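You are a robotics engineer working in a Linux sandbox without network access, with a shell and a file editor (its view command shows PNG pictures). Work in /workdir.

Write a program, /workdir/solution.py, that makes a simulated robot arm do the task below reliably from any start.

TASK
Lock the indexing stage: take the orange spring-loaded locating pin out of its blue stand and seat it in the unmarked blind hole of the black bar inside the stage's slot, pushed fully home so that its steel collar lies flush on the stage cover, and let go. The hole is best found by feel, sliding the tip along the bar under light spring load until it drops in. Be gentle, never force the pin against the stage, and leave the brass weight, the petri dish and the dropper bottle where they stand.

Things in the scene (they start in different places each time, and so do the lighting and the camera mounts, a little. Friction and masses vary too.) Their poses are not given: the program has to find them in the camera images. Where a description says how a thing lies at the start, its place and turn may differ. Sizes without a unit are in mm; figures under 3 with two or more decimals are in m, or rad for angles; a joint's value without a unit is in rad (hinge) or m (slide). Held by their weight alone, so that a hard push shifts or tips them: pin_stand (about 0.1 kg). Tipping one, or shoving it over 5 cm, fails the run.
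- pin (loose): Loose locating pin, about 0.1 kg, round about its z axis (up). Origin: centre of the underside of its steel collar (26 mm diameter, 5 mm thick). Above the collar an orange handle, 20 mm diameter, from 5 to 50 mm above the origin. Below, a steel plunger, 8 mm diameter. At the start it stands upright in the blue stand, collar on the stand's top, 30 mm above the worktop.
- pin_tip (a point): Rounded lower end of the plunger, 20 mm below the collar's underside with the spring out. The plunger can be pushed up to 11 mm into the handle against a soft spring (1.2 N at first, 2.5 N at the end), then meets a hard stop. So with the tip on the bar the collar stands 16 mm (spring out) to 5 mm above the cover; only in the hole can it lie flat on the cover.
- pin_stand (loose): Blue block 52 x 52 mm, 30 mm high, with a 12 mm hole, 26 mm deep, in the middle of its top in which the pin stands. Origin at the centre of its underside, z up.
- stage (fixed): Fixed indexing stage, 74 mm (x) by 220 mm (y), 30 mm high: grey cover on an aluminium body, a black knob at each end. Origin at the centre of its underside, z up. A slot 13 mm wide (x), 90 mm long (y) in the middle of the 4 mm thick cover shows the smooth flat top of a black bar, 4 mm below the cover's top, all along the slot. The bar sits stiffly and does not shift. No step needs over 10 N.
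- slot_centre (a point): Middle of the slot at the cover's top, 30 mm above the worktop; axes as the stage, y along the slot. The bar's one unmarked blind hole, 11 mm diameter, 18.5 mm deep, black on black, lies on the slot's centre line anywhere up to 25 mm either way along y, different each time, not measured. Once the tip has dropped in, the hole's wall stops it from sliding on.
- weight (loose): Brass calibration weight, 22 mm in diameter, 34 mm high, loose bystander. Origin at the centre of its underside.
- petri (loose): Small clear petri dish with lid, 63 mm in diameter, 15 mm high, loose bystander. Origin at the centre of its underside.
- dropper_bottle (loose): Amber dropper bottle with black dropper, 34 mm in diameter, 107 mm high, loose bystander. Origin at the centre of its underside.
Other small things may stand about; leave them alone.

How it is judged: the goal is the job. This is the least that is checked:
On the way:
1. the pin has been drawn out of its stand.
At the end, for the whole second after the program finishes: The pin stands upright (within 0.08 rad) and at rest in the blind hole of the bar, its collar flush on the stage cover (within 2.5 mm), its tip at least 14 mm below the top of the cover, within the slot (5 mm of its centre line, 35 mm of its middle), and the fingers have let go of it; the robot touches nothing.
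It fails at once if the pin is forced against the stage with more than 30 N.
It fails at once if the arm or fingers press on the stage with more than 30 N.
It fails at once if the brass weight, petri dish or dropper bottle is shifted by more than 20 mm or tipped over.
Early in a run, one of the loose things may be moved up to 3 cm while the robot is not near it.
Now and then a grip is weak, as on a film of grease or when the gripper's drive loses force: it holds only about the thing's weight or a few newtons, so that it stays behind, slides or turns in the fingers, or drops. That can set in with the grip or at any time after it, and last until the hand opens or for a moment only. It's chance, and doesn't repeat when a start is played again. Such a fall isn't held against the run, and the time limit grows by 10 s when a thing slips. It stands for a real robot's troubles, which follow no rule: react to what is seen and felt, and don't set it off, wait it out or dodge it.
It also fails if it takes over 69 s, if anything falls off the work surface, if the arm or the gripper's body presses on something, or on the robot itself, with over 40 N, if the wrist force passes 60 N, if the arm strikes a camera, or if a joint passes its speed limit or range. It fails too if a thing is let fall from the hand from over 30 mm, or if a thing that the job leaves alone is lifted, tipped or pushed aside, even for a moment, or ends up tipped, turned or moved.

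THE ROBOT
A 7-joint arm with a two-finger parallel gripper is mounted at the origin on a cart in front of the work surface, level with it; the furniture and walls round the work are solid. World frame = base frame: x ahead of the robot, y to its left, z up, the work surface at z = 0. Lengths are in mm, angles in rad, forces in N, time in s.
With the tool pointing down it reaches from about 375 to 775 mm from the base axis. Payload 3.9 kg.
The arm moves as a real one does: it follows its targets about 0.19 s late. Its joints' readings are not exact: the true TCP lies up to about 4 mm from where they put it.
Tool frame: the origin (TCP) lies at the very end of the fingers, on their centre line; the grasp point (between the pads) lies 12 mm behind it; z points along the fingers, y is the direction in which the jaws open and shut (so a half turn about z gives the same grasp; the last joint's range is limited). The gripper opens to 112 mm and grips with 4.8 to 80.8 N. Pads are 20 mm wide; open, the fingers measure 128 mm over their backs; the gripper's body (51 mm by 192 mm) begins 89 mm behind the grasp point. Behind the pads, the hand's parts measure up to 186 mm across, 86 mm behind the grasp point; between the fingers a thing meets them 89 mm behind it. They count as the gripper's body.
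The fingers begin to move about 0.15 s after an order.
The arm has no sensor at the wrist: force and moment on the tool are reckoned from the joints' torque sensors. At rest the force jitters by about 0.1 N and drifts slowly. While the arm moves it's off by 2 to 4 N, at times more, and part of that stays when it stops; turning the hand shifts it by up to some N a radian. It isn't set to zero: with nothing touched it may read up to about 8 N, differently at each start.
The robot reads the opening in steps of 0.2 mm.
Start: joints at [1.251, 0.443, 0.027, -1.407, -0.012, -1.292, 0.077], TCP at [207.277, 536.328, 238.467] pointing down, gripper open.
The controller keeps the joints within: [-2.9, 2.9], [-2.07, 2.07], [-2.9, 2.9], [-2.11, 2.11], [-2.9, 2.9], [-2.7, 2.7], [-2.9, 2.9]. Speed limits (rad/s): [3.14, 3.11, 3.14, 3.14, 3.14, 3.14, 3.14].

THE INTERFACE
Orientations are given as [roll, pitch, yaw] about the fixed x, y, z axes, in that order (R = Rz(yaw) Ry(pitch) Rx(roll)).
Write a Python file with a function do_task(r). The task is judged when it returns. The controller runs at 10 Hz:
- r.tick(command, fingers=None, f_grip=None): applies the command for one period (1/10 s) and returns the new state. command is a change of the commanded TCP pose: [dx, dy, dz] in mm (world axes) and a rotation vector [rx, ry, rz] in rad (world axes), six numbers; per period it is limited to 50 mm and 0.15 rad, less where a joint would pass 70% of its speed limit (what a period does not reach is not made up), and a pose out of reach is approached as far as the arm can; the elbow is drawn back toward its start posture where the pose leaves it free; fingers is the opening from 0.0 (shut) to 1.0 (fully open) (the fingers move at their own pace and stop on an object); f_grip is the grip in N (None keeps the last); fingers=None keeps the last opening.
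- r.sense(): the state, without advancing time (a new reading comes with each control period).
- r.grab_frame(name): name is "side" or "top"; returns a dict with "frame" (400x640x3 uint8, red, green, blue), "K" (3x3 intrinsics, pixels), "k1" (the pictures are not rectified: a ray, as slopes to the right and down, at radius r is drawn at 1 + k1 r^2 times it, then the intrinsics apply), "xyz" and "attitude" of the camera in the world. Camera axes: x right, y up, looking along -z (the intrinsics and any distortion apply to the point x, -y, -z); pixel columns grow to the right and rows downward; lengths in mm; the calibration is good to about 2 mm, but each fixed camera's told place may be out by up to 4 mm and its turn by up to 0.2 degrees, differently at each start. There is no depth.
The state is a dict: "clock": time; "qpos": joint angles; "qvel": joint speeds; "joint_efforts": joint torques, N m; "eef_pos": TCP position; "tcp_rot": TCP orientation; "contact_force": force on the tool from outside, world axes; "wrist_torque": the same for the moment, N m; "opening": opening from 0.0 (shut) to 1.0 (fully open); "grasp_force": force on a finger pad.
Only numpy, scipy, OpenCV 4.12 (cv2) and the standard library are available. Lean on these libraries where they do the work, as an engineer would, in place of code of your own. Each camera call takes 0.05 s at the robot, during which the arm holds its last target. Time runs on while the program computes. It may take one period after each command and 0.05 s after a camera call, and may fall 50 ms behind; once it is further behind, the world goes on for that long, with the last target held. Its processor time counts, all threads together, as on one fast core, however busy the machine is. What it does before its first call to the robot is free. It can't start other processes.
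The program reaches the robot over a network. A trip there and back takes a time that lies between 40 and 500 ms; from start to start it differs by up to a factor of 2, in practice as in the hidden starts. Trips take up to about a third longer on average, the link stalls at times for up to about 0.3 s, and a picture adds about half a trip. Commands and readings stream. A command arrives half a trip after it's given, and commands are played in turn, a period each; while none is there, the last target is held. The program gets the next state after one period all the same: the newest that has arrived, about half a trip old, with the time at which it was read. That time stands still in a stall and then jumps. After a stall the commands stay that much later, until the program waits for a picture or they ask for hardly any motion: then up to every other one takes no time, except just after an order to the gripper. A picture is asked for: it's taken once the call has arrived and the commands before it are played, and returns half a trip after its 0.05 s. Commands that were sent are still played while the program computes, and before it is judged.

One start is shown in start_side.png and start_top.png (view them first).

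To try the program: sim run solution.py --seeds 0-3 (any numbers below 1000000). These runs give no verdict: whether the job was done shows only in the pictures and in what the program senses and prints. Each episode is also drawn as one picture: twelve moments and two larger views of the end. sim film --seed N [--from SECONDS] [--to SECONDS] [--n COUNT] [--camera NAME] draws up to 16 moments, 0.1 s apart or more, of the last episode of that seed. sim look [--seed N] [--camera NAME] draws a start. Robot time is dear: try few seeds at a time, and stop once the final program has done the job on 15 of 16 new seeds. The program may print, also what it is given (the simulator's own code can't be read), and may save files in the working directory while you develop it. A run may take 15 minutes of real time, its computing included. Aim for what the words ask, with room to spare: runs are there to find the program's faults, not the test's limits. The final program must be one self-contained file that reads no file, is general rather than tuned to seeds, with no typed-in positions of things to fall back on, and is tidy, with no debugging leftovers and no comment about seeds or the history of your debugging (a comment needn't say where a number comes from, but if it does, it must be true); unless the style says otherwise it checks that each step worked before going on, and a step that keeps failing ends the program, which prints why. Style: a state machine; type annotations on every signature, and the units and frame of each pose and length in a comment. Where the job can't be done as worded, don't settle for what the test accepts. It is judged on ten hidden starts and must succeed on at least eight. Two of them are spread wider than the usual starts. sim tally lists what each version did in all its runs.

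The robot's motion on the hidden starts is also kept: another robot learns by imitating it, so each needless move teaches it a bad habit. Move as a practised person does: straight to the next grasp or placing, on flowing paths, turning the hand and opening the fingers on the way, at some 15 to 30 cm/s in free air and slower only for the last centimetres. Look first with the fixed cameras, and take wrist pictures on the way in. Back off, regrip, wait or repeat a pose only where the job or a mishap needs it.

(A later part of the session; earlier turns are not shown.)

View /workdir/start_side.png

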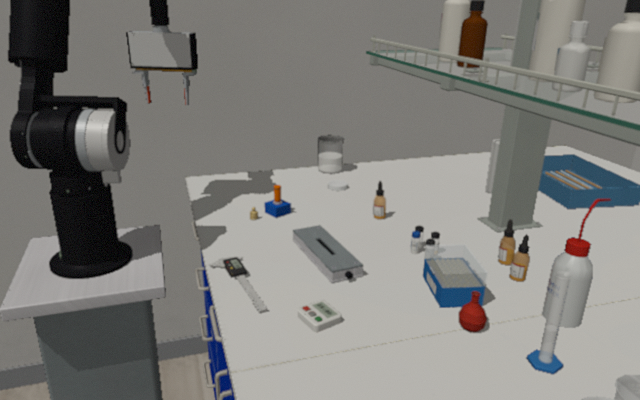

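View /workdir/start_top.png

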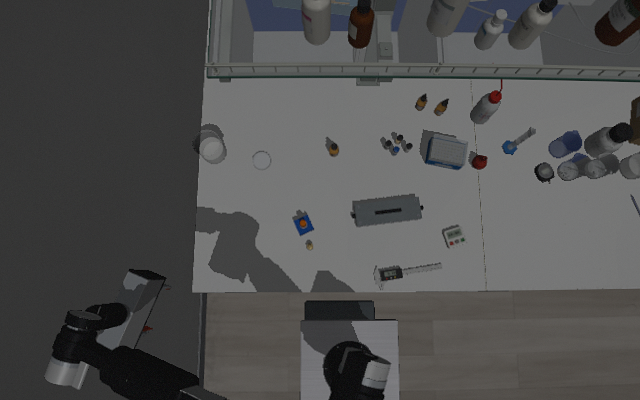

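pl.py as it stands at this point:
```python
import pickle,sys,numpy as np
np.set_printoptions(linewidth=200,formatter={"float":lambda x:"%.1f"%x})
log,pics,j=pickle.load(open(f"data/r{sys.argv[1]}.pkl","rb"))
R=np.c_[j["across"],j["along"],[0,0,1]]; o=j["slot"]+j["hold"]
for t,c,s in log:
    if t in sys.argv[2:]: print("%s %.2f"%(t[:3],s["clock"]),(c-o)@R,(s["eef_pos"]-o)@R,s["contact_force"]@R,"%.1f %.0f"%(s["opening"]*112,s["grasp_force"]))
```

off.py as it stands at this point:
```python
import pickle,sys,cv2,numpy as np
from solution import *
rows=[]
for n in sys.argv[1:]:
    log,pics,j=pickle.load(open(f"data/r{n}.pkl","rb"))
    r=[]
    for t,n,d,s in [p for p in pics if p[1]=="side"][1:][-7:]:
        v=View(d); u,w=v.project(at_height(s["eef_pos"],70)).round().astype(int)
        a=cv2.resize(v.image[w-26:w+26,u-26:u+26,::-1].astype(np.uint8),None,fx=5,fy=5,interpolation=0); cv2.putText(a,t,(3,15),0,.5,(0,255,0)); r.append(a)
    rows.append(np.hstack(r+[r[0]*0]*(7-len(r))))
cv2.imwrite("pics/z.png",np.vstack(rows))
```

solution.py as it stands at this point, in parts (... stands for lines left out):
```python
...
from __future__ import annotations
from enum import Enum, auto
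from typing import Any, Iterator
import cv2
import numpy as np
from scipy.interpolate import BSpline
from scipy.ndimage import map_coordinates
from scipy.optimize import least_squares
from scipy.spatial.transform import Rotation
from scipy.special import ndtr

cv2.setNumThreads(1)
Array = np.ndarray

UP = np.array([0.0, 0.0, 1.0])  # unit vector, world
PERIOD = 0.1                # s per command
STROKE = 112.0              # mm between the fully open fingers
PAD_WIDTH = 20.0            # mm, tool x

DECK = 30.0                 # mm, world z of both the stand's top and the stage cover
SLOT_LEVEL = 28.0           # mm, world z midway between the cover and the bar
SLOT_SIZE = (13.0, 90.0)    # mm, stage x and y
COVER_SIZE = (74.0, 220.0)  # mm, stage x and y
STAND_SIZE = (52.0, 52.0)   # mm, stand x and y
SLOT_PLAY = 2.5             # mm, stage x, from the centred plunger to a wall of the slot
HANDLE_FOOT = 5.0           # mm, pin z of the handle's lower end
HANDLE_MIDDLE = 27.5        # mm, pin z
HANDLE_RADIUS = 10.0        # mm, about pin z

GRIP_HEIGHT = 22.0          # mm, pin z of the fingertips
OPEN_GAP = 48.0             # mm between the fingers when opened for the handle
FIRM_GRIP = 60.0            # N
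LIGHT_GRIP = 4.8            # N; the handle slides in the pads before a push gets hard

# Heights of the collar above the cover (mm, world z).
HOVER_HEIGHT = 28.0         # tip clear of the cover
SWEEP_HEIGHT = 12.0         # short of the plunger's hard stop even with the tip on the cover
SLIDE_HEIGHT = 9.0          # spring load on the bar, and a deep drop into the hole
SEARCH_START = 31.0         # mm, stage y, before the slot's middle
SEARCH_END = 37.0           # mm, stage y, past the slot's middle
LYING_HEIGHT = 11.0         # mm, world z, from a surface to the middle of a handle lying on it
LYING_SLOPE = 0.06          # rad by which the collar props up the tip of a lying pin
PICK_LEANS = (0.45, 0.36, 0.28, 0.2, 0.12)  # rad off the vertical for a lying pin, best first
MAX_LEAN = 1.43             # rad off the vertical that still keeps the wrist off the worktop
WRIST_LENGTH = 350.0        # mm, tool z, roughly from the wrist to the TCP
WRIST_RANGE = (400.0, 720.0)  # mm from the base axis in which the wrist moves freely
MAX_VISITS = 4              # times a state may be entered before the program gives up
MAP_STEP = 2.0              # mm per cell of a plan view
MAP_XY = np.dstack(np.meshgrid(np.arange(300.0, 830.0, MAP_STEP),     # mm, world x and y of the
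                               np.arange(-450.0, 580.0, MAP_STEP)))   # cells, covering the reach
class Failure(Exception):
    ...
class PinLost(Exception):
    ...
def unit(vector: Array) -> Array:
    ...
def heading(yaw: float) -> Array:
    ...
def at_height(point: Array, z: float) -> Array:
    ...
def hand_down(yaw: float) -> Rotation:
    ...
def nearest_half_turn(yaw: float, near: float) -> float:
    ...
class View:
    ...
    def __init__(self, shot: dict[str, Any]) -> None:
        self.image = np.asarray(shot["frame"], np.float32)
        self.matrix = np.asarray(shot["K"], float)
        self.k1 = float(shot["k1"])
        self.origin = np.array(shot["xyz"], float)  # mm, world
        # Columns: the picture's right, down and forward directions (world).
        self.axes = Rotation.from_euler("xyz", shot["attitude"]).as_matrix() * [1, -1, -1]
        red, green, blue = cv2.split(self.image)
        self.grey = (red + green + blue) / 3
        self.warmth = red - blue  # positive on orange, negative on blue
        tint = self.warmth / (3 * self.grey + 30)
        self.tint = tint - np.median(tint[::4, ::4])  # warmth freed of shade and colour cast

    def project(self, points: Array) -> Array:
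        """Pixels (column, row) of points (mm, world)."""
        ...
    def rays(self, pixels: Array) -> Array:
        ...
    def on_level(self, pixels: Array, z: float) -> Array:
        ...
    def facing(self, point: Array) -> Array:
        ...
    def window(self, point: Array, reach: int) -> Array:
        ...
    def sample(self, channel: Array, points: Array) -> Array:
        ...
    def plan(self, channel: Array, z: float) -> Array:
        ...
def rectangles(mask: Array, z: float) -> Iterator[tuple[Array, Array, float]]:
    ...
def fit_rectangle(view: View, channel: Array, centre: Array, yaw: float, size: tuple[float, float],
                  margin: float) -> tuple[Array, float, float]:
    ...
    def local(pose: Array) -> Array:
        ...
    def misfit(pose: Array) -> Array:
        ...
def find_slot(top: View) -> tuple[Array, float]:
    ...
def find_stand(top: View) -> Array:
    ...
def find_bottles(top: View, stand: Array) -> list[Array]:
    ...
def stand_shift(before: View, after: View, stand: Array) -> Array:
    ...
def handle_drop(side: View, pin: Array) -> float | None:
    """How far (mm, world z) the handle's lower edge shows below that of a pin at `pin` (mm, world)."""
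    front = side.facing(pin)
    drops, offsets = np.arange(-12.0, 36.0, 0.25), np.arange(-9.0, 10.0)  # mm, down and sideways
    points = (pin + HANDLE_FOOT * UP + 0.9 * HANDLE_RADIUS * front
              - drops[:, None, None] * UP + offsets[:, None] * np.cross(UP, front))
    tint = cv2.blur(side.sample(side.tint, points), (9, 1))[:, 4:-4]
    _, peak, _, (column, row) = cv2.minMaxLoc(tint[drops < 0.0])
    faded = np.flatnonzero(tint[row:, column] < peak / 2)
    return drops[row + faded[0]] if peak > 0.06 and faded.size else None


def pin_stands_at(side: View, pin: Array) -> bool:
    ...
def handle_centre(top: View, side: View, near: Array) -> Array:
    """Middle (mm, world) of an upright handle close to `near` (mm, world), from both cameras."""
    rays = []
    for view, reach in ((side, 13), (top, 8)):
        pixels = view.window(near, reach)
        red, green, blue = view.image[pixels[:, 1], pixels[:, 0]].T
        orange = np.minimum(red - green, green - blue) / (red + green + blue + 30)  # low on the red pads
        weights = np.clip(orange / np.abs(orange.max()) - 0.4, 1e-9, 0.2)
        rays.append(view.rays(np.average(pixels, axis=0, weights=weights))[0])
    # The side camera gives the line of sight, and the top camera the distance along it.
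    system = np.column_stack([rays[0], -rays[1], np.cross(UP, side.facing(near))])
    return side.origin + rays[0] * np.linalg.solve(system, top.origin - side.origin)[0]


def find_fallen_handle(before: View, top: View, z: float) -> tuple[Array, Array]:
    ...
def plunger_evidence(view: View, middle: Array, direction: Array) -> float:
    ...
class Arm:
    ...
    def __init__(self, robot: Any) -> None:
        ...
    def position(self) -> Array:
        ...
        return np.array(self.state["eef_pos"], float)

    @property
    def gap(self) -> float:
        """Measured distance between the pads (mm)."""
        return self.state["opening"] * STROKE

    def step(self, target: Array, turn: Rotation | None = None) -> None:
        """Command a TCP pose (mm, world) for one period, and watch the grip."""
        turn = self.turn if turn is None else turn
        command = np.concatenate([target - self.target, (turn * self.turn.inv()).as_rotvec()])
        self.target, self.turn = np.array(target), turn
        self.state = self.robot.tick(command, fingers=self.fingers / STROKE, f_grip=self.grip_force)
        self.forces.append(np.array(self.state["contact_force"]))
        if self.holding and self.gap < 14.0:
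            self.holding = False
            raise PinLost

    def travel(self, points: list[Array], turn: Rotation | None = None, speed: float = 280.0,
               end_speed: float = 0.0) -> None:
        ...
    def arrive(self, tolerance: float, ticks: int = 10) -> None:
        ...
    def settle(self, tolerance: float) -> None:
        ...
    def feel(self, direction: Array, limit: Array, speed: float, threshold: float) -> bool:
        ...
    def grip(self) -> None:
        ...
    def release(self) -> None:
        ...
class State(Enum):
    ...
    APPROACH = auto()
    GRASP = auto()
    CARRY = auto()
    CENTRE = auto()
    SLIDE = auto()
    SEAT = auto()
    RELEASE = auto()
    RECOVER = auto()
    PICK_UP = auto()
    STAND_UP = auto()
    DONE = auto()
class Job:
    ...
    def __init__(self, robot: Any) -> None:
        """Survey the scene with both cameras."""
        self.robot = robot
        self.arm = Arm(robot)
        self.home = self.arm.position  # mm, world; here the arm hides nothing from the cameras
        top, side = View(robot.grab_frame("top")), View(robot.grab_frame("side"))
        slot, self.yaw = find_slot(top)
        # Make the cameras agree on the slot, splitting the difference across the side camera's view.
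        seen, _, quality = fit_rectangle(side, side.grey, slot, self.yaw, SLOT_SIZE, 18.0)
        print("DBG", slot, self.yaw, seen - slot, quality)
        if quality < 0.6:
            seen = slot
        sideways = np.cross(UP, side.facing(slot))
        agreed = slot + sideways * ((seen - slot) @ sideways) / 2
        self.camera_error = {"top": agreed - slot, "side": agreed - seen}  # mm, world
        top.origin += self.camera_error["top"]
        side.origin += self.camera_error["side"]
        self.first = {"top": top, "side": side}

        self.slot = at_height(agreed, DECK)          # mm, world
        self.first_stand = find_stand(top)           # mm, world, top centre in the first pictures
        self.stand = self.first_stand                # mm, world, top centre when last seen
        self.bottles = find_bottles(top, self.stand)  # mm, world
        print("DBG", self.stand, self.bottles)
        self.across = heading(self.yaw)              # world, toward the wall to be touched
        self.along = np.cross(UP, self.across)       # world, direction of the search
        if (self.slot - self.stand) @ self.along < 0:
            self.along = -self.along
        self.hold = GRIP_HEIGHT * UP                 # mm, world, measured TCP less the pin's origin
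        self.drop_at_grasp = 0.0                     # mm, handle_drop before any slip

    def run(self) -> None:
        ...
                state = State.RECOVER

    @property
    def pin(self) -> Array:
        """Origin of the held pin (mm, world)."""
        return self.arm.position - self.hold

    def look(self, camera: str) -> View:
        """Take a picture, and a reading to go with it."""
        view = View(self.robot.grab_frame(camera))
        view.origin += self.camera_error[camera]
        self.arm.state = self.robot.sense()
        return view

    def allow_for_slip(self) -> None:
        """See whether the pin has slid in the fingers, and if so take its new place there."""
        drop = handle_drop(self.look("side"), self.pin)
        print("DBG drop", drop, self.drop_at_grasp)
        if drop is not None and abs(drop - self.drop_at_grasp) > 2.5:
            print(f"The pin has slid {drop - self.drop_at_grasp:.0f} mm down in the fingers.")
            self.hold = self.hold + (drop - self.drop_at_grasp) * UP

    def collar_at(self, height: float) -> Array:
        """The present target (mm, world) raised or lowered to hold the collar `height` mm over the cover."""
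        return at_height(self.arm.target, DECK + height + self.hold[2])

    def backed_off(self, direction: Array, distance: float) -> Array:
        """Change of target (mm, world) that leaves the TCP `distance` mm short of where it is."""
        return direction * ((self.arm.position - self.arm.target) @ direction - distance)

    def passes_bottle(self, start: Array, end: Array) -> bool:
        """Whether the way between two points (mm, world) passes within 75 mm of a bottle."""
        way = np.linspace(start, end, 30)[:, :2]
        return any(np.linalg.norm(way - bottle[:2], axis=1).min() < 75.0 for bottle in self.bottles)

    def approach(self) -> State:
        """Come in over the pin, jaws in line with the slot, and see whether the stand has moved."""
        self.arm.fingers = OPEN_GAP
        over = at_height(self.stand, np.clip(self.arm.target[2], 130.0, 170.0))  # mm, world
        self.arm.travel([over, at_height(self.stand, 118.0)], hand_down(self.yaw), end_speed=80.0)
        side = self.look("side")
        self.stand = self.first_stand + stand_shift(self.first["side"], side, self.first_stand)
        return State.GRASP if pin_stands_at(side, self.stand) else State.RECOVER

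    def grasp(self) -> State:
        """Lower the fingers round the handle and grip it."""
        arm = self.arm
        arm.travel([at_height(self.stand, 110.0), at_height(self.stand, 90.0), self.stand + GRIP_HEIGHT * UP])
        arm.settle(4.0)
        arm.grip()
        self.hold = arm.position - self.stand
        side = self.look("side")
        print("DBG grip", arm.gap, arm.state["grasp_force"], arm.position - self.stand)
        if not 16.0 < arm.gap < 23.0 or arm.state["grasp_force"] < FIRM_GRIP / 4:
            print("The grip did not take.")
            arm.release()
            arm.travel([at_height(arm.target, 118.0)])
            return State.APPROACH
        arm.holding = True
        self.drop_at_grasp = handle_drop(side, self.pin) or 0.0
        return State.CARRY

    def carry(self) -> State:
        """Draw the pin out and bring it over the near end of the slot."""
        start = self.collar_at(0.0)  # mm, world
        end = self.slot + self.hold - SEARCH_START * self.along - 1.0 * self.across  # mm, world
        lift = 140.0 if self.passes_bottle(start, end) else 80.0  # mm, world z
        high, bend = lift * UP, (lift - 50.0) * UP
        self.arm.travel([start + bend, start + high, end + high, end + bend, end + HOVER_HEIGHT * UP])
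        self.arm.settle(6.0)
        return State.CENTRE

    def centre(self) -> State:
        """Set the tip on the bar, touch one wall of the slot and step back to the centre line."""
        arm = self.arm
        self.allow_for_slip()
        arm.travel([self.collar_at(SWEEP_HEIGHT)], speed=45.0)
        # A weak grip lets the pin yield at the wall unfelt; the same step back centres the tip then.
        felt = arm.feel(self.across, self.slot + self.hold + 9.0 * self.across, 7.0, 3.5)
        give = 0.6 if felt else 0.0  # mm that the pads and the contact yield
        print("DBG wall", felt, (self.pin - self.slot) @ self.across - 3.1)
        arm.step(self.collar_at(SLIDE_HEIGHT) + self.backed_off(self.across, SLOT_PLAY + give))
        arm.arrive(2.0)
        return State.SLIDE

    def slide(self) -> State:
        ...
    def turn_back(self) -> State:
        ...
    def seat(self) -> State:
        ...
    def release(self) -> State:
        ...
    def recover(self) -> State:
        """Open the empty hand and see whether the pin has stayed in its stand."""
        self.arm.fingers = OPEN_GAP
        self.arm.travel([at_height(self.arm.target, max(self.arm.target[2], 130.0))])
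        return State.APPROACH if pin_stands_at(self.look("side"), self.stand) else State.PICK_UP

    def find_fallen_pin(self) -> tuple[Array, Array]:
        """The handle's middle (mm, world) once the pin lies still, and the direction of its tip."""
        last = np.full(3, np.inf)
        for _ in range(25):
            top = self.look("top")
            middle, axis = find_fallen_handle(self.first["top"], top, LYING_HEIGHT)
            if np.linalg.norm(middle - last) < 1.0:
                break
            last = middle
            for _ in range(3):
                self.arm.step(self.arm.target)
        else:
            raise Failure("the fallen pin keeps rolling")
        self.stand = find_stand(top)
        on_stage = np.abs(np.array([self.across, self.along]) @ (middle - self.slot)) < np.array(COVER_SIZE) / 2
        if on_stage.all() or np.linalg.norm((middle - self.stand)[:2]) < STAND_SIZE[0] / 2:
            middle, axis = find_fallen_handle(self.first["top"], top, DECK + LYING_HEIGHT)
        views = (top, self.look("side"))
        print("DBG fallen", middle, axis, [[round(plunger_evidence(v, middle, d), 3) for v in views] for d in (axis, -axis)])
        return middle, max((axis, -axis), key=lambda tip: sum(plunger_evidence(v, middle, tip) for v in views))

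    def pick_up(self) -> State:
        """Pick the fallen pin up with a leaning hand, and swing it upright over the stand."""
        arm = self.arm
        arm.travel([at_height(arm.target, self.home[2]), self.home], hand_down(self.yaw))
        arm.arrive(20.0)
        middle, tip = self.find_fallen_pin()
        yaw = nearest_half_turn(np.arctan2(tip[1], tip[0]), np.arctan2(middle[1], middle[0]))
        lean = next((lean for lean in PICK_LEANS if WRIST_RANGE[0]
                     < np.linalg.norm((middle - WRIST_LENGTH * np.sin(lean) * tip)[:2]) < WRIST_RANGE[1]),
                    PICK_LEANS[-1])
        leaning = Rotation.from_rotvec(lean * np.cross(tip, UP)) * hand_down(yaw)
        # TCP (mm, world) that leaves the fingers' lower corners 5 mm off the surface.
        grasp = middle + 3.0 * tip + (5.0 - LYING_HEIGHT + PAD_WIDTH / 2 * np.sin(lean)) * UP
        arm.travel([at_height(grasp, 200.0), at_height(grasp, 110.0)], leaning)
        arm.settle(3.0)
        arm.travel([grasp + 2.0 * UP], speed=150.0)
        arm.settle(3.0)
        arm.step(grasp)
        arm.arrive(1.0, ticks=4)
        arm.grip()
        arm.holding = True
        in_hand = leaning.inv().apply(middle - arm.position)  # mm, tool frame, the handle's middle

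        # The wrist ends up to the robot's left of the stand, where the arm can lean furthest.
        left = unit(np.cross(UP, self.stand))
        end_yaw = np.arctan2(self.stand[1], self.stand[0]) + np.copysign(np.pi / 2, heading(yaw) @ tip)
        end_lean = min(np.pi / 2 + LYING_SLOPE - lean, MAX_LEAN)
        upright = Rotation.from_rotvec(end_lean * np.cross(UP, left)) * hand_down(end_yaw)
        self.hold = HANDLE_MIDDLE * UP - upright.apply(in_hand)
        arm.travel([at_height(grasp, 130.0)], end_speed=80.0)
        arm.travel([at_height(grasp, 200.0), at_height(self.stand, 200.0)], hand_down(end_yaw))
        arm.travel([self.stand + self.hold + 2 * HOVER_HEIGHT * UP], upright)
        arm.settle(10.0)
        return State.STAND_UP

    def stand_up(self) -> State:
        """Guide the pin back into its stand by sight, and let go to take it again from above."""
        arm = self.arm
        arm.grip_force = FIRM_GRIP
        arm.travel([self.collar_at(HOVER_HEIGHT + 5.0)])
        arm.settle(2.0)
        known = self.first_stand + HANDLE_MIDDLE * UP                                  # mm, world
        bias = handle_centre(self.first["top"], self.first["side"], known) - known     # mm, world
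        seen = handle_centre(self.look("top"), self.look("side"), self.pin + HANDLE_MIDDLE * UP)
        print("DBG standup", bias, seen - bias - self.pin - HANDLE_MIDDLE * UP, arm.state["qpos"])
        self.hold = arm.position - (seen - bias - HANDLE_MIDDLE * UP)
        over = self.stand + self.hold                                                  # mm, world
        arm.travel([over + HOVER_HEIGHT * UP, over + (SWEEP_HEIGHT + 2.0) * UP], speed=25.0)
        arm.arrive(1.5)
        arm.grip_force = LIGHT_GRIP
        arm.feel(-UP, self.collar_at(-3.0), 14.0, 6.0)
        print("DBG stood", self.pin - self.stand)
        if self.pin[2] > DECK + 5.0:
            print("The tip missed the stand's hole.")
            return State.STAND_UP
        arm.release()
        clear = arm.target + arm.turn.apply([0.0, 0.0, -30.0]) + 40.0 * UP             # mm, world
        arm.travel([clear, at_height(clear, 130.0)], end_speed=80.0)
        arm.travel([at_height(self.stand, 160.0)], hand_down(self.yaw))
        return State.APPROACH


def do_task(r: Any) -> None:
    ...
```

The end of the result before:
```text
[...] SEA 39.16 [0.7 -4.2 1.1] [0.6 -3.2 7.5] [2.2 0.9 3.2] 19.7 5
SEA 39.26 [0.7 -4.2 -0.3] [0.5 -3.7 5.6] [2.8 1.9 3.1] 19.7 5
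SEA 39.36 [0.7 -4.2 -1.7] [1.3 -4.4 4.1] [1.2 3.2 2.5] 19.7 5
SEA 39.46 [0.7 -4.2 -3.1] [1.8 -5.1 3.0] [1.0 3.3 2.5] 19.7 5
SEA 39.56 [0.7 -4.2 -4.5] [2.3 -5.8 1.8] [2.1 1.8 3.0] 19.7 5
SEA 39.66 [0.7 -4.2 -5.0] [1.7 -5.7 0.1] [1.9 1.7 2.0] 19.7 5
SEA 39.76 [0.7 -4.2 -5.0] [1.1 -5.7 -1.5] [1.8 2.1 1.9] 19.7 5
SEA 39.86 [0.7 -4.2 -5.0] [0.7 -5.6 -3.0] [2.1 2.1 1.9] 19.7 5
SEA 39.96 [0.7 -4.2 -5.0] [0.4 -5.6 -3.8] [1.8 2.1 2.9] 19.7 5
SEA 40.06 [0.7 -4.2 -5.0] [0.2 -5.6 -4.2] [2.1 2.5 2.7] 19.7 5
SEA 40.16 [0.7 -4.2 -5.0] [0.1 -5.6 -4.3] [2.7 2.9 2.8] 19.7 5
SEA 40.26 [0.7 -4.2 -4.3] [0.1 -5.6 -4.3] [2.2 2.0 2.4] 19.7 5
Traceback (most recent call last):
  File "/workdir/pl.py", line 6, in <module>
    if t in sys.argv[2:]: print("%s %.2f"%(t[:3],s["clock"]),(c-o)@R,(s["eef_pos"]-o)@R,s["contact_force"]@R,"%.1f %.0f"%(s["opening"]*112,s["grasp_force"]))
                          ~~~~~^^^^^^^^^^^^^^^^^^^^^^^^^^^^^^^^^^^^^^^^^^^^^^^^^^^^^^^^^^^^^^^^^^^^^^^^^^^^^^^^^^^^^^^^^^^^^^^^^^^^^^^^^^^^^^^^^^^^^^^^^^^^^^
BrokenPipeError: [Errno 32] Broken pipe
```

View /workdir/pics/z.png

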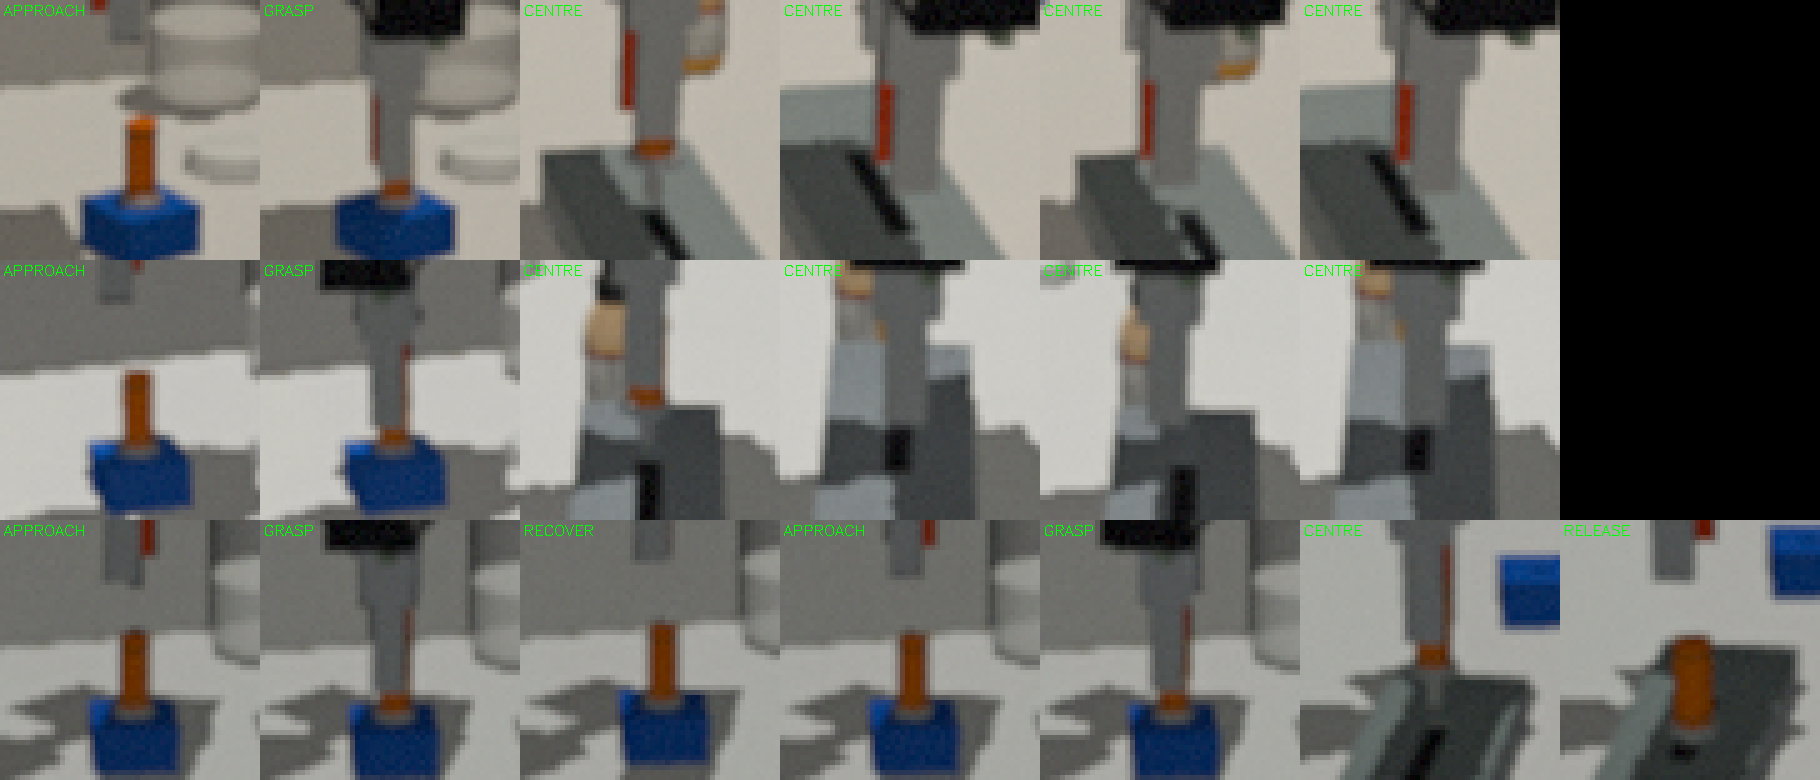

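```bash
cd /workdir; cat > inj_weak.txt <<'E'
def inject(j,k):
    if J["s"] in("CARRY","CENTRE","SLIDE","SEAT") and not J.get("done"):
        k["f_grip"]=8
        if J["s"]!="CARRY" or J["n"]>5:
            f=j.arm.state["grasp_force"]
            J["g"]=J.get("g",19.3)+np.clip(0.012*(f-1.1),-.02,.05)
            J["z"]=J.get("z",0)+1 if f<0.05 else 0
            k["fingers"]=J["g"]/112 if J["z"]<5 else 0
    if J["s"] in ("RECOVER","RELEASE"): J["done"]=1
E
cat solution.py harness.txt inj_weak.txt > dev_weak.py; sim run dev_weak.py --seeds 17-18; sed -i 's/%.1f %.0f/%.1f %.1f/' pl.py; python3 pl.py 269315 CARRY CENTRE SLIDE SEAT| awk 'NR%3==0 && NR<130'
```

```text
seed 17: ran (60.0 s, 0.17 s of it while the program computed)
  peaks (forces smoothed over 0.04 s; joint_speed as a share of its limit): {'wrist_N': 15.34, 'joint_speed': 0.51}
  printed:
    DBG [ 558.4 -192.9   28. ] -0.1325064867910126 [ 0.  -4.2  0. ] 0.9446643263656702
    DBG [582.1 201.7  30. ] [array([665.6,  62.8,  55. ]), array([ 666., -435.,   55.])]
    DBG shift [0. 0.] 0.9996910095214844
    DBG grip 18.943086529884027 59.94303467130521 [ 0.   0.1 22.9]
    DBG drop 1.0 3.75
    The pin has slid -3 mm down in the fingers.
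    DBG wall False 5.436261989285693
    The tip found no hole on this pass.
    DBG drop 2.75 3.75
    DBG wall False 5.299268610140395
    The pin left the fingers during SLIDE.
    DBG fallen [ 560.6 -256.7   41. ] [-0.2  1.   0. ] [[0.18, 0.075], [0.048, 0.03]]
    DBG standup [ 0.8  3.2 -2.9] [-2.9 -2.1 -0.9] [ 1.   1.2 -0.3 -1.3 -0.8 -1.5  2.5]
    DBG stood [ 0.6 -0.3  3.3]
    DBG shift [0.3 0.6] 0.9957643747329712
    DBG grip 18.943086529884027 60.00058248455957 [-0.2  0.2 24.5]
    DBG drop 0.25 2.25
    DBG wall True -0.10482700376234177
    DBG hole -9.24048908804606
    DBG seat True -0.4461095963958428
    The pin is seated.
    data/r297177.pkl min grip 0.0
    {'APPROACH': 4, 'GRASP': 2, 'CARRY': 4, 'CENTRE': 16, 'SLIDE': 13, 'RECOVER': 2, 'PICK_UP': 4, 'STAND_UP': 11, 'SEAT': 10, 'RELEASE': 11}
seed 18: ran (49.71 s, 0.12 s of it while the program computed)
  peaks (forces smoothed over 0.04 s; joint_speed as a share of its limit): {'wrist_N': 9.1, 'joint_speed': 0.3}
  printed:
    DBG [598.1 -83.6  28. ] -0.4169566769056914 [0.8 6.1 0. ] 0.9685357833079093
    DBG [540.9 275.6  30. ] [array([636.,  75.,  55.]), array([ 669., -432.,   55.])]
    DBG shift [0.1 0.6] 0.9896200299263
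    DBG grip 18.943086529884027 59.98541536537232 [ 0.2  0.3 23.8]
    DBG drop -0.75 -0.25
    DBG wall False 5.111386490342699
    The pin left the fingers during SLIDE.
    DBG fallen [721.2 -98.5  11. ] [ 0.9 -0.3  0. ] [[0.287, 0.297], [0.005, 0.001]]
    DBG standup [-0.4  2.3  0.7] [-2.1  2.6 -0. ] [ 1.1  1.1 -0.1 -1.3 -0.8 -1.5 -0.6]
    DBG stood [0.5 0.  4.7]
    DBG shift [0.6 0.8] 0.9877024292945862
    DBG grip 18.943086529884027 59.90610799170099 [ 0.2  0.2 23.4]
    DBG drop -1.0 0.0
    DBG wall True 2.923283632550237
    DBG hole -19.36418051388631
    DBG seat True -0.607677844994555
    The pin is seated.
    data/r269315.pkl min grip 0.0
    {'APPROACH': 4, 'GRASP': 2, 'CARRY': 4, 'CENTRE': 6, 'SLIDE': 8, 'RECOVER': 2, 'PICK_UP': 6, 'STAND_UP': 12, 'SEAT': 9, 'RELEASE': 9}
seed 17 drawn, picture: /workdir/pics/film_28_17.png
seed 18 drawn, picture: /workdir/pics/film_28_18.png
2 run
CAR 4.90 [-196.3 -305.7 30.3] [-195.8 -306.5 6.4] [1.2 -0.2 -2.5] 19.7 8.0
CAR 5.20 [-196.3 -305.7 103.4] [-197.4 -304.5 35.0] [2.8 1.1 -1.8] 19.7 8.0
CAR 5.50 [-159.3 -253.6 136.2] [-194.2 -302.3 104.2] [1.8 -0.6 -0.1] 19.7 8.0
CAR 5.79 [-111.8 -186.7 139.8] [-157.3 -256.8 137.7] [-0.3 -1.1 -1.7] 19.7 6.3
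CAR 6.10 [-64.3 -119.8 138.9] [-109.6 -190.1 142.3] [1.1 -0.1 -1.5] 19.9 3.6
CAR 6.40 [-17.0 -53.3 131.0] [-63.5 -120.7 143.5] [1.6 -0.8 -0.5] 19.9 1.7
CAR 6.69 [-1.0 -30.7 75.7] [-18.3 -53.6 135.3] [2.8 0.5 1.6] 19.9 1.2
CAR 6.99 [-1.0 -30.7 35.6] [0.6 -32.1 84.8] [1.7 -0.6 -0.3] 19.9 1.1
CAR 7.29 [-1.0 -30.7 27.9] [0.3 -31.5 42.5] [1.4 0.8 -1.0] 19.9 1.1
CEN 7.80 [-1.0 -30.7 25.5] [-0.8 -31.2 28.9] [2.2 0.4 -1.3] 19.9 1.1
CEN 8.09 [-1.0 -30.7 13.5] [-0.7 -31.2 25.1] [1.1 0.4 -0.6] 19.9 1.1
CEN 8.39 [0.4 -30.7 11.9] [-1.0 -31.1 14.6] [3.0 -0.3 0.6] 19.9 1.1
CEN 8.69 [2.5 -30.7 11.9] [-0.3 -30.8 12.2] [2.1 -1.3 1.4] 19.9 1.1
CEN 8.98 [4.6 -30.7 11.9] [1.9 -30.6 11.6] [3.4 0.5 0.5] 19.9 1.1
CEN 9.29 [6.7 -30.7 11.9] [4.9 -31.1 12.4] [3.7 0.5 1.4] 19.9 1.1
CEN 9.60 [8.8 -30.7 11.9] [7.0 -31.1 12.5] [3.4 1.2 1.5] 19.9 0.8
CEN 9.90 [5.7 -30.7 8.9] [8.8 -31.1 12.5] [2.5 0.8 1.7] 19.9 0.7
CEN 10.19 [5.7 -30.7 8.9] [7.5 -31.1 10.8] [2.8 0.3 1.1] 19.9 0.0
SLI 10.50 [5.7 -28.7 8.9] [5.2 -31.5 8.2] [1.7 -1.0 0.8] 19.9 0.0
SLI 10.80 [5.7 -25.7 8.9] [5.0 -28.6 7.2] [1.6 -2.1 -0.1] 19.9 0.0
CAR 38.05 [-193.8 -299.1 7.6] [-193.4 -299.9 4.2] [-0.3 -0.4 -1.2] 18.9 59.9
CAR 38.34 [-193.8 -299.1 49.5] [-194.5 -298.4 9.5] [2.1 -0.7 -1.4] 18.9 59.9
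CAR 38.66 [-188.8 -292.2 125.1] [-194.6 -298.4 54.9] [0.7 -0.8 -0.7] 18.9 59.9
CAR 38.96 [-142.2 -227.4 138.2] [-184.1 -286.0 120.9] [1.0 -1.5 -1.3] 18.9 59.9
CAR 39.25 [-94.7 -161.3 140.0] [-141.1 -231.9 140.3] [1.5 -1.8 -0.5] 18.9 59.9
CAR 39.56 [-47.3 -95.3 137.6] [-92.5 -164.2 142.6] [2.7 -2.4 -1.7] 18.9 59.9
CAR 39.85 [-1.9 -32.2 119.5] [-47.0 -97.3 143.7] [2.9 -1.3 -1.0] 18.9 59.9
CAR 40.15 [-1.0 -31.0 58.0] [-5.0 -38.9 122.2] [3.7 0.3 0.6] 18.9 59.9
CAR 40.46 [-1.0 -31.0 30.2] [1.0 -32.0 66.4] [2.1 -0.9 -3.5] 18.9 59.9
CAR 40.75 [-1.0 -31.0 28.0] [-0.4 -31.6 34.8] [3.1 0.1 -2.8] 18.9 59.9
CEN 41.26 [-1.0 -31.0 21.6] [-0.8 -31.4 28.8] [2.9 1.3 -3.2] 18.9 59.9
CEN 41.56 [-1.0 -31.0 12.0] [-1.0 -31.4 21.1] [2.4 0.8 -1.8] 18.9 59.9
CEN 41.86 [1.1 -31.0 12.0] [-0.4 -31.4 13.5] [3.2 0.7 1.5] 18.9 59.9
CEN 42.15 [3.2 -31.0 12.0] [-0.1 -30.9 11.8] [2.4 0.1 0.6] 18.9 59.9
CEN 42.45 [5.3 -31.0 12.0] [3.4 -31.3 12.1] [1.7 0.4 -0.2] 18.9 59.9
CEN 42.76 [7.4 -31.0 12.0] [5.4 -31.4 12.5] [1.5 -0.1 -0.7] 18.9 59.9
CEN 43.05 [2.9 -31.0 9.0] [6.3 -31.4 12.3] [-3.1 -0.6 -0.3] 18.9 59.9
CEN 43.35 [2.9 -31.0 9.0] [5.8 -30.8 9.7] [0.8 -0.2 0.4] 18.9 59.9
CEN 43.66 [2.9 -31.0 9.0] [3.1 -30.8 7.7] [3.8 0.3 1.0] 18.9 59.9
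SLI 43.95 [2.9 -28.0 9.0] [2.7 -32.0 9.4] [3.2 -0.5 -0.1] 18.9 59.9
SLI 44.26 [2.9 -25.0 9.0] [2.9 -28.6 9.6] [4.0 -0.8 0.5] 18.9 59.9
SLI 44.56 [2.9 -22.0 9.0] [2.9 -24.4 9.6] [2.0 1.1 1.1] 18.9 59.9
SLI 44.85 [2.9 -19.0 9.0] [2.8 -22.7 9.4] [1.1 -0.8 -1.2] 18.9 59.9
```

```bash
cd /workdir; cat > ed.py <<'E'
s=open("solution.py").read()
def rep(a,b):
    global s
    assert s.count(a)==1,(s.count(a),a); s=s.replace(a,b)
rep('''        self.image = np.asarray(shot["frame"], np.float32)
''','')
rep("cv2.split(self.image)",'cv2.split(np.asarray(shot["frame"], np.float32))')
rep('''shade and colour cast
''','''shade and colour cast
        orange = 2 * np.minimum(red - green, green - blue) / (3 * self.grey + 30)
        self.orange = orange - np.median(orange[::4, ::4])  # like tint, but low on the red pads
''')
rep("cv2.blur(side.sample(side.tint, points)","cv2.blur(side.sample(side.orange, points)")
rep("peak > 0.06 and faded","peak > 0.04 and faded")
rep('''        red, green, blue = view.image[pixels[:, 1], pixels[:, 0]].T
        orange = np.minimum(red - green, green - blue) / (red + green + blue + 30)  # low on the red pads
''','''        orange = view.orange[pixels[:, 1], pixels[:, 0]]
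''')
rep('''        """Take a picture, and a reading to go with it."""
''','''        """Take a picture."""
''')
rep('''        self.arm.state = self.robot.sense()
        return view
''','''        return view

    def measure_drop(self) -> float | None:
        """How far (mm, world z) the held pin shows below its expected place, if it shows."""
        pin_before, clock_before = self.pin, self.arm.state["clock"]
        side = self.look("side")
        self.arm.state = self.robot.sense()
        # The picture is an exposure older than the reading that follows it.
        share = EXPOSURE / max(self.arm.state["clock"] - clock_before, EXPOSURE)
        return handle_drop(side, self.pin + share * (pin_before - self.pin))
''')
rep('''STROKE = 112.0 ''','''EXPOSURE = 0.05             # s per picture
STROKE = 112.0 ''')
rep('''handle_drop(self.look("side"), self.pin)''','self.measure_drop()')
rep('''        if drop is not None and abs(drop - self.drop_at_grasp) > 2.5:
            print(f"The pin has slid {drop - self.drop_at_grasp:.0f} mm down in the fingers.")
            self.hold = self.hold + (drop - self.drop_at_grasp) * UP
''','''        if drop is None:
            return
        slip = drop - (self.drop_at_grasp or 0.0)              # mm, downward
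        doubt = 6.0 if self.drop_at_grasp is None else 2.0     # mm
        # Wrongly lowering the pin would force it onto the bar, so an upward slip needs more proof.
        if slip > doubt or slip < -doubt - 2.5:
            print(f"The pin has slid {abs(slip):.0f} mm in the fingers.")
            self.hold = self.hold + slip * UP
''')
rep("self.drop_at_grasp = 0.0                     # mm, handle_drop before any slip","self.drop_at_grasp: float | None = None      # mm, world z, handle_drop before any slip")
rep('''end: Array) -> bool:
        """Whether the way between two points (mm, world) passes within 75 mm of a bottle."""''','''end: Array, clearance: float) -> bool:
        """Whether the line between two points (mm, world) passes within `clearance` mm of a bottle's axis."""''')
rep(".min() < 75.0",".min() < clearance")
rep("passes_bottle(start, end)","passes_bottle(start, end, 75.0)")
rep('''        side = self.look("side")
        self.stand = self.first_stand + stand_shift(self.first["side"], side, self.first_stand)
        return State.GRASP if pin_stands_at(side, self.stand) else State.RECOVER''','''        self.stand = self.first_stand + stand_shift(self.first["side"], self.look("side"), self.first_stand)
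        return State.GRASP''')
rep('''        side = self.look("side")
        print("DBG grip"''','''        drop = self.measure_drop()
        print("DBG grip"''')
rep('''        if not 16.0 < arm.gap < 23.0 or arm.state["grasp_force"] < FIRM_GRIP / 4:
            print("The grip did not take.")
            arm.release()
            arm.travel([at_height(arm.target, 118.0)])
            return State.APPROACH
''','''        for _ in range(4):
            if not arm.grips_firmly:
                arm.step(arm.target)
        if not arm.grips_firmly:
            print("The grip did not take.")
            missed = arm.gap < EMPTY_GAP
            arm.release()
            return State.RECOVER if missed else State.GRASP
''')
rep('''        arm.travel([at_height(self.stand, 110.0), at_height(self.stand, 90.0), self.stand + GRIP_HEIGHT * UP])
''','''        above = [at_height(self.stand, z) for z in (112.0, 90.0) if z < arm.target[2]]  # mm, world
        arm.travel([*above, self.stand + GRIP_HEIGHT * UP])
''')
rep('''        self.drop_at_grasp = handle_drop(side, self.pin) or 0.0
''','''        trusted = drop is not None and abs(drop) < 6.0 and not self.stand_is_hidden
        self.drop_at_grasp = drop if trusted else None
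''')
rep('''    def look(self''','''    @property
    def stand_is_hidden(self) -> bool:
        """Whether a bottle may hide the pin in its stand from the side camera."""
        toward = self.first["side"].facing(self.stand)
        return self.passes_bottle(self.stand, self.stand + 240.0 * toward, 30.0)

    def look(self''')
rep('''    def step(self''','''    @property
    def grips_firmly(self) -> bool:
        """Whether the pads press on something as thick as the handle with much of the firm grip."""
        return abs(self.gap - 2 * HANDLE_RADIUS) < 4.0 and self.state["grasp_force"] > FIRM_GRIP / 2

    def step(self''')
rep("self.gap < 14.0","self.gap < EMPTY_GAP")
rep("FIRM_GRIP = 60.0 ","EMPTY_GAP = 14.0            # mm between the fingers below which the handle is not there\nFIRM_GRIP = 60.0 ")
rep('''        # A weak grip lets the pin yield at the wall unfelt; the same step back centres the tip then.
''','''        if not arm.grips_firmly:
            print("The grip is too weak to feel the wall; using the centre line as seen.")
            offset = (self.slot + self.hold - arm.target) @ self.across  # mm, stage x
            arm.travel([self.collar_at(SLIDE_HEIGHT) + offset * self.across])
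            return State.SLIDE
        # A greasy pin yields at the wall unfelt; the same step back centres its tip then.
''')
rep("9.0 * self.across, 7.0","8.0 * self.across, 7.0")
rep('''        return State.APPROACH if pin_stands_at(self.look("side"), self.stand) else State.PICK_UP''',
'''        if pin_stands_at(self.look("side"), self.stand):
            return State.APPROACH
        self.arm.travel([at_height(self.arm.target, self.home[2]), self.home], hand_down(self.yaw))
        self.arm.arrive(20.0)
        top = self.look("top")
        self.stand = find_stand(top)
        # The side camera can miss a pin behind a bottle; from above its end covers the stand's middle.
        upright = top.sample(top.tint, self.stand + np.outer([40.0, 50.0], UP)).min() > 0.07
        return State.APPROACH if upright and self.stand_is_hidden else State.PICK_UP''')
rep('''        arm.travel([at_height(arm.target, self.home[2]), self.home], hand_down(self.yaw))
        arm.arrive(20.0)
''','')
rep('''        self.stand = find_stand(top)
        on_stage''','''        on_stage''')
rep('''"""Open the empty hand and see whether the pin has stayed in its stand."""''','''"""See whether the pin is in its stand; if not, clear the cameras' view of where it fell."""''')
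rep("DECK + 5.0:","DECK + 6.5:")
rep('''160.0)], hand_down(self.yaw))
        return State.APPROACH''','''160.0)], hand_down(self.yaw))
        arm.settle(5.0)
        return State.RECOVER''')
open("solution.py","w").write(s)
E
python3 ed.py; cat > off.py <<'E'
import pickle,glob,numpy as np
from solution import *
np.set_printoptions(precision=2,suppress=True)
def m(side,pin):
    h,o=np.arange(12.,44,4),np.arange(-9.,10,3); p=pin+h[:,None,None]*UP+o[:,None]*np.cross(UP,side.facing(pin)); return round(float(side.sample(side.tint,p).min(0).max()),2)
for f in sorted(glob.glob("data/r*.pkl")):
    log,pics,j=pickle.load(open(f,"rb"))
    if "camera_error" not in j: continue
    out=[]
    for tag in("GRASP","CENTRE","RELEASE"):
        t,n,d,s=[p for p in pics if p[0]==tag][-1]; v=View(d); v.origin+=j["camera_error"]["side"]
        b=[x[2] for x in log if x[2]["clock"]<s["clock"]][-1]
        k=.05/max(.05,s["clock"]-b["clock"]); p=s["eef_pos"]+k*(b["eef_pos"]-s["eef_pos"])-j["hold"]
        out.append(m(v,at_height(p,30)) if tag=="RELEASE" else handle_drop(v,p))
    print(f,np.array(out),out[1]-out[0])
E
python3 off.py; cat solution.py harness.txt > dev.py; sim run dev.py --seeds 21-27 | grep -v drawn
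```

```text
data/r269315.pkl [-1.25 -1.25  0.51] 0.0
data/r274280.pkl [2.75 1.75 0.5 ] -1.0
data/r275398.pkl [-2.5  -3.25  0.53] -0.75
data/r277367.pkl [0.75 1.75 0.2 ] 1.0
data/r277769.pkl [ 0.   -0.75  0.53] -0.75
data/r279386.pkl [-3.   -3.5   0.54] -0.5
data/r281002.pkl [-1.5  -1.75  0.5 ] -0.25
data/r287818.pkl [0.5  1.25 0.11] 0.75
data/r297177.pkl [1.25 0.5  0.53] -0.75
data/r299146.pkl [0.75 0.5  0.53] -0.25
data/r305334.pkl [0.   0.   0.53] 0.0
seed 21: ran (16.87 s, 0.11 s of it while the program computed)
  peaks (forces smoothed over 0.04 s; joint_speed as a share of its limit): {'wrist_N': 9.48, 'joint_speed': 0.2}
  printed:
    DBG [ 527.1 -148.6   28. ] -0.4139681143799289 [-9.1 -8.2  0. ] 0.9580752474572564
    DBG [483.5 295.8  30. ] [array([656.1, 127.5,  55. ]), array([ 672., -434.,   55.])]
    DBG shift [0. 0.] 0.9977328777313232
    DBG grip 18.943086529884027 59.992282455204986 [ 0.3  0.2 23.8]
    DBG drop -1.0 0.25
    DBG wall True 1.5418555340966003
    DBG hole -3.66182516040027
    DBG seat True -0.21872829176266606
    The pin is seated.
    data/r298002.pkl min grip 59.98728567006765
    {'APPROACH': 3, 'GRASP': 2, 'CARRY': 4, 'CENTRE': 5, 'SLIDE': 8, 'SEAT': 9, 'RELEASE': 9}
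seed 22: ran (18.85 s, 0.08 s of it while the program computed)
  peaks (forces smoothed over 0.04 s; joint_speed as a share of its limit): {'wrist_N': 9.48, 'joint_speed': 0.16}
  printed:
    DBG [588.6 -74.2  28. ] 0.1499776804928101 [1.3 7.  0. ] 0.9809614428688166
    DBG [628.4 297.3  30. ] [array([644.1,  34.2,  55. ]), array([ 668., -437.,   55.])]
    DBG shift [0.  0.6] 0.9839917421340942
    DBG grip 18.943086529884027 59.99573692388367 [-0.1  0.2 21.9]
    DBG drop 1.75 1.5
    DBG wall True 2.2981779002902436
    DBG hole 0.849397529258105
    DBG seat True -0.7876466738055683
    The pin is seated.
    data/r302671.pkl min grip 59.99484532731003
    {'APPROACH': 2, 'GRASP': 2, 'CARRY': 3, 'CENTRE': 5, 'SLIDE': 9, 'SEAT': 9, 'RELEASE': 8}
seed 23: ran (16.86 s, 0.08 s of it while the program computed)
  peaks (forces smoothed over 0.04 s; joint_speed as a share of its limit): {'wrist_N': 8.61, 'joint_speed': 0.16}
  printed:
    DBG [563.5 -11.9  28. ] -0.3880212518154701 [-1.6  7.   0. ] 0.9715956837798521
    DBG [648.9 242.2  30. ] [array([657., 134.,  55.]), array([ 668., -436.,   55.])]
    DBG shift [0. 0.] 0.9994915127754211
    DBG grip 18.943086529884027 59.85706956929789 [ 0.   0.2 22.9]
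    DBG drop 1.75 1.5
    DBG wall True 0.5749224158266806
    DBG hole -10.606298132645163
    DBG seat True -1.9935300036393215
    The pin is seated.
    data/r282541.pkl min grip 8.219315931200981
    {'APPROACH': 7, 'GRASP': 2, 'CARRY': 3, 'CENTRE': 4, 'SLIDE': 7, 'SEAT': 7, 'RELEASE': 7}
seed 24: ran (17.37 s, 0.09 s of it while the program computed)
  peaks (forces smoothed over 0.04 s; joint_speed as a share of its limit): {'wrist_N': 12.14, 'joint_speed': 0.17}
  printed:
    DBG [450.1  -4.1  28. ] 3.954902871608488e-05 [  0.3 -13.8   0. ] 0.9507174276615243
    DBG [503.1 389.8  30. ] [array([706.,  69.,  55.]), array([ 668., -431.,   55.])]
    DBG shift [0.  0.1] 0.9990862607955933
    DBG grip 18.943086529884027 59.994975565059576 [ 0.5  0.5 23.6]
    DBG drop -1.5 1.5
    DBG wall True 0.9253046368113211
    DBG hole 2.024811061464746
    DBG seat True -0.5806629173910167
    The pin is seated.
    data/r298411.pkl min grip 59.99293798551662
    {'APPROACH': 3, 'GRASP': 2, 'CARRY': 3, 'CENTRE': 4, 'SLIDE': 11, 'SEAT': 9, 'RELEASE': 9}
seed 25: ran (19.97 s, 0.07 s of it while the program computed)
  peaks (forces smoothed over 0.04 s; joint_speed as a share of its limit): {'wrist_N': 9.9, 'joint_speed': 0.18}
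  printed:
    DBG [ 534.6 -108.8   28. ] -0.13065999662134137 [ 6.2 11.5  0. ] 0.9760003252530908
    DBG [428.2 273.5  30. ] [array([635.9,  66.2,  55. ]), array([ 669., -436.,   55.])]
    DBG shift [ 0.  -0.1] 0.9979068040847778
    DBG grip 18.943086529884027 59.39056939270813 [ 0.7  0.5 24.2]
    DBG drop 2.0 0.5
    DBG wall True 2.4070280588934696
    DBG hole 24.450641368273168
    DBG seat True -0.4925966245122453
    The pin is seated.
    data/r281366.pkl min grip 59.380107770848554
    {'APPROACH': 3, 'GRASP': 2, 'CARRY': 2, 'CENTRE': 5, 'SLIDE': 9, 'SEAT': 9, 'RELEASE': 9}
seed 26: ran (15.85 s, 0.09 s of it while the program computed)
  peaks (forces smoothed over 0.04 s; joint_speed as a share of its limit): {'wrist_N': 8.71, 'joint_speed': 0.21}
  printed:
    DBG [ 451.7 -128.3   28. ] 0.21450739685840306 [ 1.2 -4.2  0. ] 0.9526196064127962
    DBG [408.  292.1  30. ] [array([636.5, 106.4,  55. ]), array([ 666., -435.,   55.])]
    DBG shift [0.1 0.2] 0.9936833381652832
    DBG grip 18.943086529884027 59.995029082092515 [ 0.3  0.3 22.9]
    DBG drop -1.75 0.0
    DBG wall True 2.884287616005374
    DBG hole -11.513458353551565
    DBG seat True -0.2136718510338511
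    The pin is seated.
    data/r279706.pkl min grip 59.99370659927081
    {'APPROACH': 3, 'GRASP': 3, 'CARRY': 3, 'CENTRE': 6, 'SLIDE': 7, 'SEAT': 8, 'RELEASE': 9}
seed 27: ran (15.96 s, 0.07 s of it while the program computed)
  peaks (forces smoothed over 0.04 s; joint_speed as a share of its limit): {'wrist_N': 9.59, 'joint_speed': 0.2}
  printed:
    DBG [ 419.1 -129.6   28. ] -0.17059859598260363 [-1.   5.8  0. ] 0.9493594017595742
    DBG [634.6  80.8  30. ] [array([675., 141.,  55.]), array([ 673., -436.,   55.])]
    DBG shift [0.  0.1] 0.9978556036949158
    DBG grip 18.943086529884027 59.99155436355977 [ 0.3  0.3 23.6]
    DBG drop 0.0 1.75
    DBG wall True -0.2360460547911214
    DBG hole -22.684032016430766
    DBG seat True -0.7880958677091385
    The pin is seated.
    data/r286525.pkl min grip 59.99016971001765
    {'APPROACH': 3, 'GRASP': 2, 'CARRY': 2, 'CENTRE': 7, 'SLIDE': 9, 'SEAT': 9, 'RELEASE': 9}
7 run
```

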